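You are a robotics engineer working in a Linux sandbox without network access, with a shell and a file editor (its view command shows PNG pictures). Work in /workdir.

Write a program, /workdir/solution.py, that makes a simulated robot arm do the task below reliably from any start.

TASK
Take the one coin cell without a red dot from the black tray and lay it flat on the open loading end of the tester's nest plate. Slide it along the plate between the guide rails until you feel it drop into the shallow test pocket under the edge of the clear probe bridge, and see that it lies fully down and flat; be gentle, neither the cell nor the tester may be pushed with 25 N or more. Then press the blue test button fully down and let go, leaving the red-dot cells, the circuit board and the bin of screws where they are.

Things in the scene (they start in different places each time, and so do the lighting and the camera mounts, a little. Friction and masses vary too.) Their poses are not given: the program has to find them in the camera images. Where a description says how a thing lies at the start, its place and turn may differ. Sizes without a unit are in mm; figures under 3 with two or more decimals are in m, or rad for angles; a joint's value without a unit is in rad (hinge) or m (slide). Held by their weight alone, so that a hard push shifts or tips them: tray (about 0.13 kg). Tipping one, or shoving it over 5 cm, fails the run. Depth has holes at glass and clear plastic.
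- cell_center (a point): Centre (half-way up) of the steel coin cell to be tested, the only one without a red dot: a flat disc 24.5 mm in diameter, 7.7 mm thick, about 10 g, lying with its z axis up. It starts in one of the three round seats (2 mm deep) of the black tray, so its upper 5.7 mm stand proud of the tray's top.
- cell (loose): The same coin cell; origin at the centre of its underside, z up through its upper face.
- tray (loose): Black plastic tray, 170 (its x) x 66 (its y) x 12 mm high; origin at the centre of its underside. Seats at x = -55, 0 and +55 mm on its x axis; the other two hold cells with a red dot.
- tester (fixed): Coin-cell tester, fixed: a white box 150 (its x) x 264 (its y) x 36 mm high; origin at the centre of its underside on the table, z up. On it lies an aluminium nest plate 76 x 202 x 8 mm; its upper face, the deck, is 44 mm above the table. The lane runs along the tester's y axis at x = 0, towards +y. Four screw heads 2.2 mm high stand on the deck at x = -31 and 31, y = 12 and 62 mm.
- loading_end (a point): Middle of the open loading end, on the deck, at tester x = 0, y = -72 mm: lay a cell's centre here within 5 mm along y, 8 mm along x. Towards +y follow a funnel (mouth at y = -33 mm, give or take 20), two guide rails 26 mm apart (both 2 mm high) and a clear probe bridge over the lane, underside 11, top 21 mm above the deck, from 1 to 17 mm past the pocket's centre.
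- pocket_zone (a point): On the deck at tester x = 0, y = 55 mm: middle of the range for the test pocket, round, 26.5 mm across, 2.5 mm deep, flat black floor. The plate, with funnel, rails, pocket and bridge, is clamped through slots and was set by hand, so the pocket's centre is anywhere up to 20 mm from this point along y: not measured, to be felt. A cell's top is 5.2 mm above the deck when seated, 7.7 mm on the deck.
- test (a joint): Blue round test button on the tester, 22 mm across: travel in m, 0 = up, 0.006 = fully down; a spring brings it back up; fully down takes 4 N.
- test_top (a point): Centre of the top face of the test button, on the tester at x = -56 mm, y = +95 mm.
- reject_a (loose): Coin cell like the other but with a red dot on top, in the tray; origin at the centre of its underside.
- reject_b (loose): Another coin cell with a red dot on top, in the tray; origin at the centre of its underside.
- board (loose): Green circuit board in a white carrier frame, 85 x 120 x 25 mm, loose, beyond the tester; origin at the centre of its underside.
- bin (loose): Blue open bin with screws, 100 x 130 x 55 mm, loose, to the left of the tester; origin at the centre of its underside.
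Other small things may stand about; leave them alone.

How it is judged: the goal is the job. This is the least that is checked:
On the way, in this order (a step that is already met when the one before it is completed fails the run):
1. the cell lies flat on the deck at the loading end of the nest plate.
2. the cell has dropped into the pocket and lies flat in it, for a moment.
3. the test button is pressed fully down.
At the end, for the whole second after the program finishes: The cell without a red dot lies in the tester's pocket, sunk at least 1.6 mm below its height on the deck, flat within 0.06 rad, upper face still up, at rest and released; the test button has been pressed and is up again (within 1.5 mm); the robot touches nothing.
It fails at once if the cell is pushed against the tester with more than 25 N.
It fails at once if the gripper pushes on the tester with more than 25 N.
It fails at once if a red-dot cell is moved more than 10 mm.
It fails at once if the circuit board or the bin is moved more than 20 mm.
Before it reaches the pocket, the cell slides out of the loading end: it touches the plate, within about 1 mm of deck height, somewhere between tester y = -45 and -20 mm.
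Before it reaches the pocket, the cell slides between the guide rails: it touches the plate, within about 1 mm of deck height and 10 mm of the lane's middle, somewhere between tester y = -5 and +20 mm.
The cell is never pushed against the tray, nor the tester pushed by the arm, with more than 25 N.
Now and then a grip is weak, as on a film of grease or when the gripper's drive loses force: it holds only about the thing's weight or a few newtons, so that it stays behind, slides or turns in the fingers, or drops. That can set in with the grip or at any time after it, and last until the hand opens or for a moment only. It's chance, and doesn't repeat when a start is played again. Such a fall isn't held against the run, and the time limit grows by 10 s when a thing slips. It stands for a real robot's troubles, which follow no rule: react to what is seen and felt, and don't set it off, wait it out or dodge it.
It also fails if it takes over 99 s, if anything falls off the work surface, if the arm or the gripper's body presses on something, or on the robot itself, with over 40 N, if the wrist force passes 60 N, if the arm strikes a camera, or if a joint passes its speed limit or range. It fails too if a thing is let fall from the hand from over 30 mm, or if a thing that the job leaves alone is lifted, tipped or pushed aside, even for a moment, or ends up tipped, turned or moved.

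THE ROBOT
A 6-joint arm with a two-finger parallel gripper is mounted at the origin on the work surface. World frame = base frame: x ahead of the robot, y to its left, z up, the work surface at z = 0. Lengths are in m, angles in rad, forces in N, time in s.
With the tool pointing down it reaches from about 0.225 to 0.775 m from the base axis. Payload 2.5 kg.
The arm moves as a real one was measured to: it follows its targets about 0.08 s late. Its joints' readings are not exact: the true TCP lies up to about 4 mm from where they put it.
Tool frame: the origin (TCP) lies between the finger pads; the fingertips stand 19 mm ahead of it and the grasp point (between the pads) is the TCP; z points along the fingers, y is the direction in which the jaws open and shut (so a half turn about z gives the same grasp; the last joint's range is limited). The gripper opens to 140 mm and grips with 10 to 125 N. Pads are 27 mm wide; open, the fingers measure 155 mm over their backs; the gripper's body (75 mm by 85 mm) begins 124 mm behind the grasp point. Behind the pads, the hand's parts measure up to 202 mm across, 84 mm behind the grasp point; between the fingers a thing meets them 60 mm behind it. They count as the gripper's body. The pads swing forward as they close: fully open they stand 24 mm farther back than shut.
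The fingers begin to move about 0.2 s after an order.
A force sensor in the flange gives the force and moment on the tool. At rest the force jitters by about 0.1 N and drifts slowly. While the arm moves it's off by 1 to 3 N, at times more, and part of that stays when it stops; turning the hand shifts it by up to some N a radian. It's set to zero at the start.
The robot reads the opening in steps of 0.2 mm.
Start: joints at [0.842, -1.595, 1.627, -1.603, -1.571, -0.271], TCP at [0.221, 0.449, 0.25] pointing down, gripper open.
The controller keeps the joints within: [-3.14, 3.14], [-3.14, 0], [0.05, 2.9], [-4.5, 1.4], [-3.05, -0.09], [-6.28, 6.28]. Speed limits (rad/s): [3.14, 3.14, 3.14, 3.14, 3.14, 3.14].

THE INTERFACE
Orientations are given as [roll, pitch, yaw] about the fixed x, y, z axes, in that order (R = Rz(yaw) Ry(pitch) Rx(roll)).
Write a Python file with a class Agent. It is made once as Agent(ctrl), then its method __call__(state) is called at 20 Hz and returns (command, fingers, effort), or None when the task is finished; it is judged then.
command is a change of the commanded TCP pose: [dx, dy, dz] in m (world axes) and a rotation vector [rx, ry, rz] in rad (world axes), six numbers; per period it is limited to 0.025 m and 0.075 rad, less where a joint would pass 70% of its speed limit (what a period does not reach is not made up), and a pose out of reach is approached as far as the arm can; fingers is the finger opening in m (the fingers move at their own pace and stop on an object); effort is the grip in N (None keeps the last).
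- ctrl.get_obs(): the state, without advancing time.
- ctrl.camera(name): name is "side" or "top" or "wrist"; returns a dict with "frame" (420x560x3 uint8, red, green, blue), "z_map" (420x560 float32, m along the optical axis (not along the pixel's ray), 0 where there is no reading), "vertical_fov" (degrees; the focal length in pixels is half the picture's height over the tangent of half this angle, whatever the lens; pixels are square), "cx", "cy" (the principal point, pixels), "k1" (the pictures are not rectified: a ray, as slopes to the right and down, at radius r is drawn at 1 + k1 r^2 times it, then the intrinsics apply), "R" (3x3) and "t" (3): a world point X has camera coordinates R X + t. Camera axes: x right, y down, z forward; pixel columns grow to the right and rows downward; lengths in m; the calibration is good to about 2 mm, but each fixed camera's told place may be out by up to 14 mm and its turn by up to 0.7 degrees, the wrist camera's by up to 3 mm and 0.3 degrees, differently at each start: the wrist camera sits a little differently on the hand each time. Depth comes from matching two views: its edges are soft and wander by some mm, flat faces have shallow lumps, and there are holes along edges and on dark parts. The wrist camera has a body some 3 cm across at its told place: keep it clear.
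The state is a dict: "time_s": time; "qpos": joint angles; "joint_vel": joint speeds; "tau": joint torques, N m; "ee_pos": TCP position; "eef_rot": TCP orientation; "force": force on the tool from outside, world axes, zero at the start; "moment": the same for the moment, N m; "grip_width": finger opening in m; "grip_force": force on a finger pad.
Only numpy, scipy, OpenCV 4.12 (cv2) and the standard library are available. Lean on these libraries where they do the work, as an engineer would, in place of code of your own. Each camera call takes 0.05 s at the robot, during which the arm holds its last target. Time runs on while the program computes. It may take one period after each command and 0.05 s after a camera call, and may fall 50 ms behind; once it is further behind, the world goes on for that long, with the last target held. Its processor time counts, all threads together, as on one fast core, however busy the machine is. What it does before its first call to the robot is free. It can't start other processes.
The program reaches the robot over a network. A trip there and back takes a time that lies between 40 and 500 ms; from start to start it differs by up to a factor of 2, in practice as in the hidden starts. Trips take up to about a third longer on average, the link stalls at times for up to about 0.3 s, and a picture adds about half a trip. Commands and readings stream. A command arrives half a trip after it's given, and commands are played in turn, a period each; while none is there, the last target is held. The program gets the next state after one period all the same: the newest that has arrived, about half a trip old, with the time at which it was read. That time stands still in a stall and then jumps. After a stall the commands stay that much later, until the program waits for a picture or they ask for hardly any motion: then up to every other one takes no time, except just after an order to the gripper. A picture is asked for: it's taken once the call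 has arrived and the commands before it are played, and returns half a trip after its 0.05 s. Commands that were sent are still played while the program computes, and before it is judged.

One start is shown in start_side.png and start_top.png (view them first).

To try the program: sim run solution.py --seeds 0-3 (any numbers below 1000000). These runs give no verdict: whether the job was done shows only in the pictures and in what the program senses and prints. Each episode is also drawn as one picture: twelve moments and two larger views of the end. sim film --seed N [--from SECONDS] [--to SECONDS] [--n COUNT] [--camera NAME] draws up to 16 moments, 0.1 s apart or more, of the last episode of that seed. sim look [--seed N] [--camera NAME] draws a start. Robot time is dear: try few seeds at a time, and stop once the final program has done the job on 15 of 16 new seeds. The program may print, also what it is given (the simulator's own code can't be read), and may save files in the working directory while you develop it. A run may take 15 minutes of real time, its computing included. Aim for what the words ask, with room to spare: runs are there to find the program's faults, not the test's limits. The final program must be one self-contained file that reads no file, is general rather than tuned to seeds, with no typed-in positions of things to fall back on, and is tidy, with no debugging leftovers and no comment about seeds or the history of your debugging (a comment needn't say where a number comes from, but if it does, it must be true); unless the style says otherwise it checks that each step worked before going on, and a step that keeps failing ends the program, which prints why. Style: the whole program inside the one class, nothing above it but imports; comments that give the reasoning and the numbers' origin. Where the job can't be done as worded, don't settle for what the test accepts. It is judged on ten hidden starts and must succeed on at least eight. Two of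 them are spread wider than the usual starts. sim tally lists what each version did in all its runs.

View /workdir/start_side.png

View /workdir/start_top.png

```bash
cd /workdir; ls -la; sim --help; sim run --help; sim film --help; sim look --help; nproc; python3 -c "import numpy,scipy,cv2;print(numpy.__version__,scipy.__version__)"; python3 -c "import matplotlib"
```

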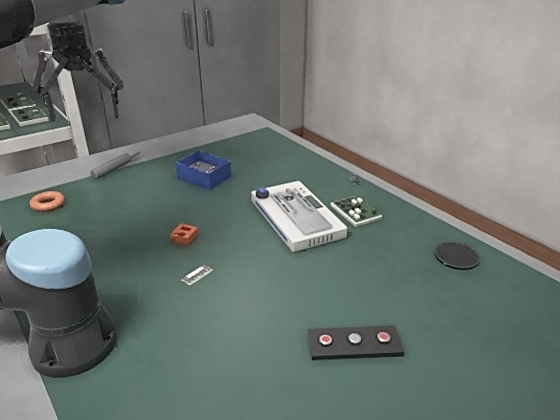

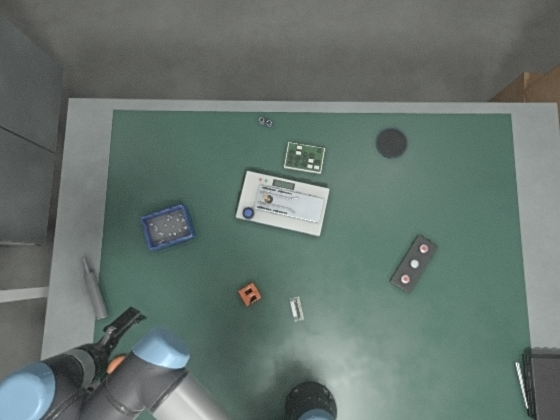

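```text
total 608
drwxr-xr-x  3 agent agent   4096 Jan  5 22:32 .
drwxr-xr-x 23 root  root    4096 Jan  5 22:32 ..
drwxr-xr-x  2 agent agent   4096 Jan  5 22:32 pics
-rw-r--r--  1 agent agent 308077 Jan  1  1970 start_side.png
-rw-r--r--  1 agent agent 296262 Jan  1  1970 start_top.png
usage: sim [-h] {run,look,film,tally} ...

positional arguments:
  {run,look,film,tally}

options:
  -h, --help            show this help message and exit
usage: sim run [-h] [--seeds SEEDS] [--film] program

positional arguments:
  program

options:
  -h, --help     show this help message and exit
  --seeds SEEDS
  --film
usage: sim film [-h] [--seed SEED] [--from START] [--to STOP] [--n N]
                [--camera CAMERA]

options:
  -h, --help       show this help message and exit
  --seed SEED
  --from START
  --to STOP
  --n N
  --camera CAMERA
usage: sim look [-h] [--seed SEED] [--camera CAMERA]

options:
  -h, --help       show this help message and exit
  --seed SEED
  --camera CAMERA
4
2.3.5 1.16.1
Traceback (most recent call last):
  File "<string>", line 1, in <module>
    import matplotlib
ModuleNotFoundError: No module named 'matplotlib'
```

```bash
cd /workdir; sim look --seed 1; sim look --seed 2 --camera top; sim look --seed 3 --camera wrist; ls pics; sim tally
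```

```text
picture: /workdir/pics/look_1.png
picture: /workdir/pics/look_2.png
picture: /workdir/pics/look_3.png
look_1.png
look_2.png
look_3.png
no runs yet
```

View /workdir/pics/look_1.png

View /workdir/pics/look_2.png

View /workdir/pics/look_3.png

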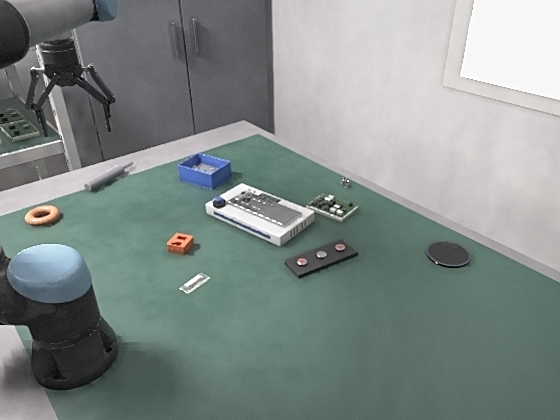

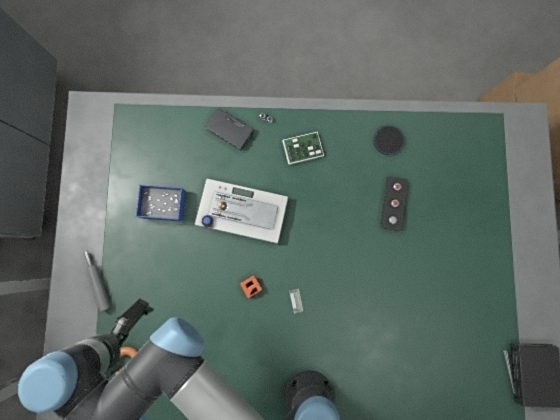

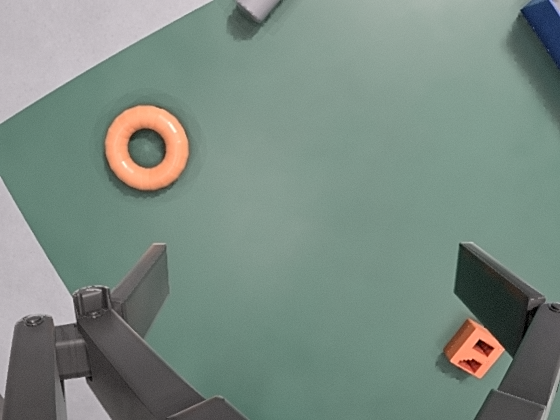

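```bash
cd /workdir; mkdir -p data; cat > probe0.py <<'E'
import numpy as np, pickle, time
class Agent:
    def __init__(s, ctrl):
        s.c=ctrl
    def __call__(s, st):
        d={n:s.c.camera(n) for n in ('top','side','wrist')}
        d['st']=st
        fn='/workdir/data/start_%d.pkl'%(time.time()*1000)
        pickle.dump(d,open(fn,'wb'))
        print(fn, st)
        for n in ('top','side','wrist'):
            c=d[n]; print(n,{k:c[k] for k in ('vertical_fov','cx','cy','k1')}, -np.array(c['R']).T@c['t'], np.round(c['R'],3).tolist())
        return None
E
sim run probe0.py --seeds 0-5; ls data pics
```

```text
seed 0: ran (2.04 s)
  peaks (forces smoothed over 0.04 s; joint_speed as a share of its limit): {'wrist_N': 0.04, 'joint_speed': 0.0}
  printed:
    /workdir/data/start_1799188422856.pkl {'time_s': 0.0, 'qpos': array([ 0.841692, -1.5945  ,  1.6272  , -1.6035  , -1.5708  , -0.271308]), 'joint_vel': array([ 0.00127529, -0.00066785, -0.00224358, -0.00079509, -0.0014561 ,
            0.00036392]), 'tau': array([ 4.32731242e-02, -2.25804744e+01, -2.37054151e+01, -2.69984482e+00,
            2.63132969e-03,  2.12920845e-02]), 'ee_pos': array([0.22098933, 0.44852215, 0.25019886]), 'eef_rot': array([ 3.14158813e+00, -2.55445470e-06,  1.11300000e+00]), 'force': array([0., 0., 0.]), 'moment': array([-4.76335004e-05, -6.70218568e-04,  4.05422182e-04]), 'grip_force': 0.0, 'grip_width': 0.14007}
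    top {'vertical_fov': 57.26375985891336, 'cx': 282.4772339222212, 'cy': 206.58508815591173, 'k1': 0.025594063774074142} [0.42154488 0.09244788 1.21254249] [[-0.013, -1.0, 0.001], [-0.991, 0.013, -0.133], [0.133, -0.003, -0.991]]
    side {'vertical_fov': 46.16507124466693, 'cx': 276.1193978601387, 'cy': 205.08538805579727, 'k1': 0.05925035236466823} [-0.09887765 -0.78526641  0.71106581] [[0.795, -0.606, 0.002], [-0.308, -0.407, -0.86], [0.522, 0.684, -0.51]]
    wrist {'vertical_fov': 50.908879376920844, 'cx': 277.6206587372273, 'cy': 207.74956638619997, 'k1': -0.13332697715990233} [0.23962615 0.52651867 0.45466941] [[0.897, -0.443, -0.001], [-0.43, -0.872, 0.234], [-0.104, -0.209, -0.972]]
seed 1: ran (2.32 s)
  peaks (forces smoothed over 0.04 s; joint_speed as a share of its limit): {'wrist_N': 0.04, 'joint_speed': 0.0}
  printed:
    /workdir/data/start_1799188422446.pkl {'time_s': 0.0, 'qpos': array([ 0.841704, -1.5945  ,  1.6272  , -1.6035  , -1.5708  , -0.271296]), 'joint_vel': array([-2.37606017e-04,  3.98634056e-04, -1.92090378e-03,  2.43882743e-05,
            2.75380997e-03,  2.27284456e-03]), 'tau': array([  0.05477297, -22.65001389, -23.67916848,  -2.69196939,
             0.06123201,   0.04946357]), 'ee_pos': array([0.22098395, 0.44852481, 0.25019886]), 'eef_rot': array([ 3.14158813e+00, -2.55450898e-06,  1.11300000e+00]), 'force': array([0., 0., 0.]), 'moment': array([0.00776821, 0.00517851, 0.00292715]), 'grip_force': 0.0, 'grip_width': 0.14007}
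    top {'vertical_fov': 57.26375985891336, 'cx': 282.4772339222212, 'cy': 206.58508815591173, 'k1': 0.025594063774074142} [0.39325577 0.10572163 1.22790227] [[-0.02, -1.0, -0.008], [-0.99, 0.021, -0.141], [0.142, 0.005, -0.99]]
    side {'vertical_fov': 46.16507124466693, 'cx': 276.1193978601387, 'cy': 205.08538805579727, 'k1': 0.05925035236466823} [-0.09944613 -0.77143022  0.72752105] [[0.782, -0.623, -0.024], [-0.341, -0.396, -0.853], [0.521, 0.675, -0.522]]
    wrist {'vertical_fov': 50.908879376920844, 'cx': 277.6206587372273, 'cy': 207.74956638619997, 'k1': -0.13332697715990233} [0.23962514 0.52651933 0.45467085] [[0.897, -0.443, -0.001], [-0.43, -0.872, 0.234], [-0.104, -0.209, -0.972]]
seed 2: ran (2.18 s)
  peaks (forces smoothed over 0.04 s; joint_speed as a share of its limit): {'wrist_N': 0.04, 'joint_speed': 0.0}
  printed:
    /workdir/data/start_1799188422154.pkl {'time_s': 0.0, 'qpos': array([ 0.841704, -1.5945  ,  1.6272  , -1.6035  , -1.5708  , -0.271296]), 'joint_vel': array([-0.00051043, -0.0009673 ,  0.00133855,  0.00090479,  0.00169374,
           -0.00124476]), 'tau': array([ 4.34636313e-02, -2.26967591e+01, -2.37074875e+01, -2.70090200e+00,
            7.44323158e-03, -3.81197936e-02]), 'ee_pos': array([0.22098395, 0.44852481, 0.25019886]), 'eef_rot': array([ 3.14158813e+00, -2.55450898e-06,  1.11300000e+00]), 'force': array([0., 0., 0.]), 'moment': array([-0.00011925,  0.00112855,  0.00085103]), 'grip_force': 0.0, 'grip_width': 0.14007}
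    top {'vertical_fov': 57.26375985891336, 'cx': 282.4772339222212, 'cy': 206.58508815591173, 'k1': 0.025594063774074142} [0.41153568 0.11837029 1.24371934] [[0.011, -1.0, 0.025], [-0.99, -0.014, -0.14], [0.141, -0.023, -0.99]]
    side {'vertical_fov': 46.16507124466693, 'cx': 276.1193978601387, 'cy': 205.08538805579727, 'k1': 0.05925035236466823} [-0.10017893 -0.76342711  0.7511369 ] [[0.781, -0.625, 0.011], [-0.322, -0.417, -0.85], [0.536, 0.66, -0.527]]
    wrist {'vertical_fov': 50.908879376920844, 'cx': 277.6206587372273, 'cy': 207.74956638619997, 'k1': -0.13332697715990233} [0.2396223  0.52651822 0.45467218] [[0.897, -0.443, -0.001], [-0.43, -0.872, 0.234], [-0.104, -0.209, -0.972]]
seed 3: ran (2.49 s)
  peaks (forces smoothed over 0.04 s; joint_speed as a share of its limit): {'wrist_N': 0.04, 'joint_speed': 0.0}
  printed:
    /workdir/data/start_1799188422466.pkl {'time_s': 0.0, 'qpos': array([ 0.841704, -1.5945  ,  1.6272  , -1.6035  , -1.570788, -0.271296]), 'joint_vel': array([-8.70720692e-04,  1.10607260e-03,  1.86734008e-04,  1.34029104e-03,
           -6.40942806e-05, -7.30992304e-04]), 'tau': array([-9.21112251e-04, -2.27752958e+01, -2.37194346e+01, -2.64140703e+00,
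            3.24677450e-02, -7.52501835e-03]), 'ee_pos': array([0.22098104, 0.4485274 , 0.25019886]), 'eef_rot': array([-3.14158562e+00, -5.77027209e-06,  1.11300000e+00]), 'force': array([0., 0., 0.]), 'moment': array([-0.00611548,  0.00095785,  0.00466199]), 'grip_force': 0.0, 'grip_width': 0.14007}
    top {'vertical_fov': 57.26375985891336, 'cx': 282.4772339222212, 'cy': 206.58508815591173, 'k1': 0.025594063774074142} [0.42468602 0.10286955 1.24071999] [[0.024, -1.0, -0.003], [-0.994, -0.023, -0.108], [0.108, 0.006, -0.994]]
    side {'vertical_fov': 46.16507124466693, 'cx': 276.1193978601387, 'cy': 205.08538805579727, 'k1': 0.05925035236466823} [-0.11950984 -0.75374311  0.71553486] [[0.782, -0.623, 0.017], [-0.307, -0.41, -0.859], [0.542, 0.666, -0.512]]
    wrist {'vertical_fov': 50.908879376920844, 'cx': 277.6206587372273, 'cy': 207.74956638619997, 'k1': -0.13332697715990233} [0.23962513 0.52651876 0.45467049] [[0.897, -0.443, -0.001], [-0.43, -0.872, 0.234], [-0.104, -0.209, -0.972]]
seed 4: ran (2.32 s)
  peaks (forces smoothed over 0.04 s; joint_speed as a share of its limit): {'wrist_N': 0.04, 'joint_speed': 0.0}
  printed:
    /workdir/data/start_1799188426921.pkl {'time_s': 0.0, 'qpos': array([ 0.841704, -1.5945  ,  1.6272  , -1.6035  , -1.5708  , -0.271296]), 'joint_vel': array([-5.78319264e-05,  5.31036306e-04, -6.74970605e-04, -8.61109252e-04,
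           -6.41663580e-04,  8.84330323e-04]), 'tau': array([  0.03421531, -22.73790507, -23.71967213,  -2.67987213,
            -0.03998259,  -0.02893961]), 'ee_pos': array([0.22098395, 0.44852481, 0.25019886]), 'eef_rot': array([ 3.14158813e+00, -2.55450898e-06,  1.11300000e+00]), 'force': array([0., 0., 0.]), 'moment': array([ 0.00108484, -0.00202901,  0.00949477]), 'grip_force': 0.0, 'grip_width': 0.14007}
    top {'vertical_fov': 57.26375985891336, 'cx': 282.4772339222212, 'cy': 206.58508815591173, 'k1': 0.025594063774074142} [0.39744447 0.0922328  1.22547587] [[0.008, -1.0, -0.017], [-0.989, -0.005, -0.146], [0.146, 0.018, -0.989]]
    side {'vertical_fov': 46.16507124466693, 'cx': 276.1193978601387, 'cy': 205.08538805579727, 'k1': 0.05925035236466823} [-0.0845207  -0.80245362  0.74207041] [[0.814, -0.581, -0.005], [-0.31, -0.427, -0.85], [0.492, 0.693, -0.527]]
    wrist {'vertical_fov': 50.908879376920844, 'cx': 277.6206587372273, 'cy': 207.74956638619997, 'k1': -0.13332697715990233} [0.2396256  0.52651985 0.454671  ] [[0.897, -0.443, -0.001], [-0.43, -0.872, 0.234], [-0.104, -0.209, -0.972]]
seed 5: ran (2.17 s)
  peaks (forces smoothed over 0.04 s; joint_speed as a share of its limit): {'wrist_N': 0.04, 'joint_speed': 0.0}
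  printed:
    /workdir/data/start_1799188427077.pkl {'time_s': 0.0, 'qpos': array([ 0.841704, -1.5945  ,  1.6272  , -1.6035  , -1.5708  , -0.271308]), 'joint_vel': array([ 0.00077576,  0.0023219 , -0.00111929, -0.00183722,  0.00104237,
            0.00032952]), 'tau': array([  0.03946079, -22.83509885, -23.77278821,  -2.65542993,
            -0.0542157 ,   0.02476885]), 'ee_pos': array([0.22098395, 0.44852481, 0.25019886]), 'eef_rot': array([ 3.14158813e+00, -2.55445470e-06,  1.11301200e+00]), 'force': array([0., 0., 0.]), 'moment': array([-0.00913768, -0.00321382, -0.00077957]), 'grip_force': 0.0, 'grip_width': 0.14007}
    top {'vertical_fov': 57.26375985891336, 'cx': 282.4772339222212, 'cy': 206.58508815591173, 'k1': 0.025594063774074142} [0.40917926 0.11435509 1.21651322] [[-0.021, -1.0, 0.016], [-0.991, 0.019, -0.13], [0.13, -0.019, -0.991]]
    side {'vertical_fov': 46.16507124466693, 'cx': 276.1193978601387, 'cy': 205.08538805579727, 'k1': 0.05925035236466823} [-0.12152026 -0.77476734  0.73594551] [[0.781, -0.625, -0.025], [-0.33, -0.378, -0.865], [0.531, 0.683, -0.501]]
    wrist {'vertical_fov': 50.908879376920844, 'cx': 277.6206587372273, 'cy': 207.74956638619997, 'k1': -0.13332697715990233} [0.23962295 0.52651782 0.45467125] [[0.897, -0.443, -0.001], [-0.43, -0.872, 0.234], [-0.104, -0.209, -0.972]]
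6 run
data:
start_1799188422154.pkl
start_1799188422446.pkl
start_1799188422466.pkl
start_1799188422856.pkl
start_1799188426921.pkl
start_1799188427077.pkl

pics:
look_1.png
look_2.png
look_3.png
```

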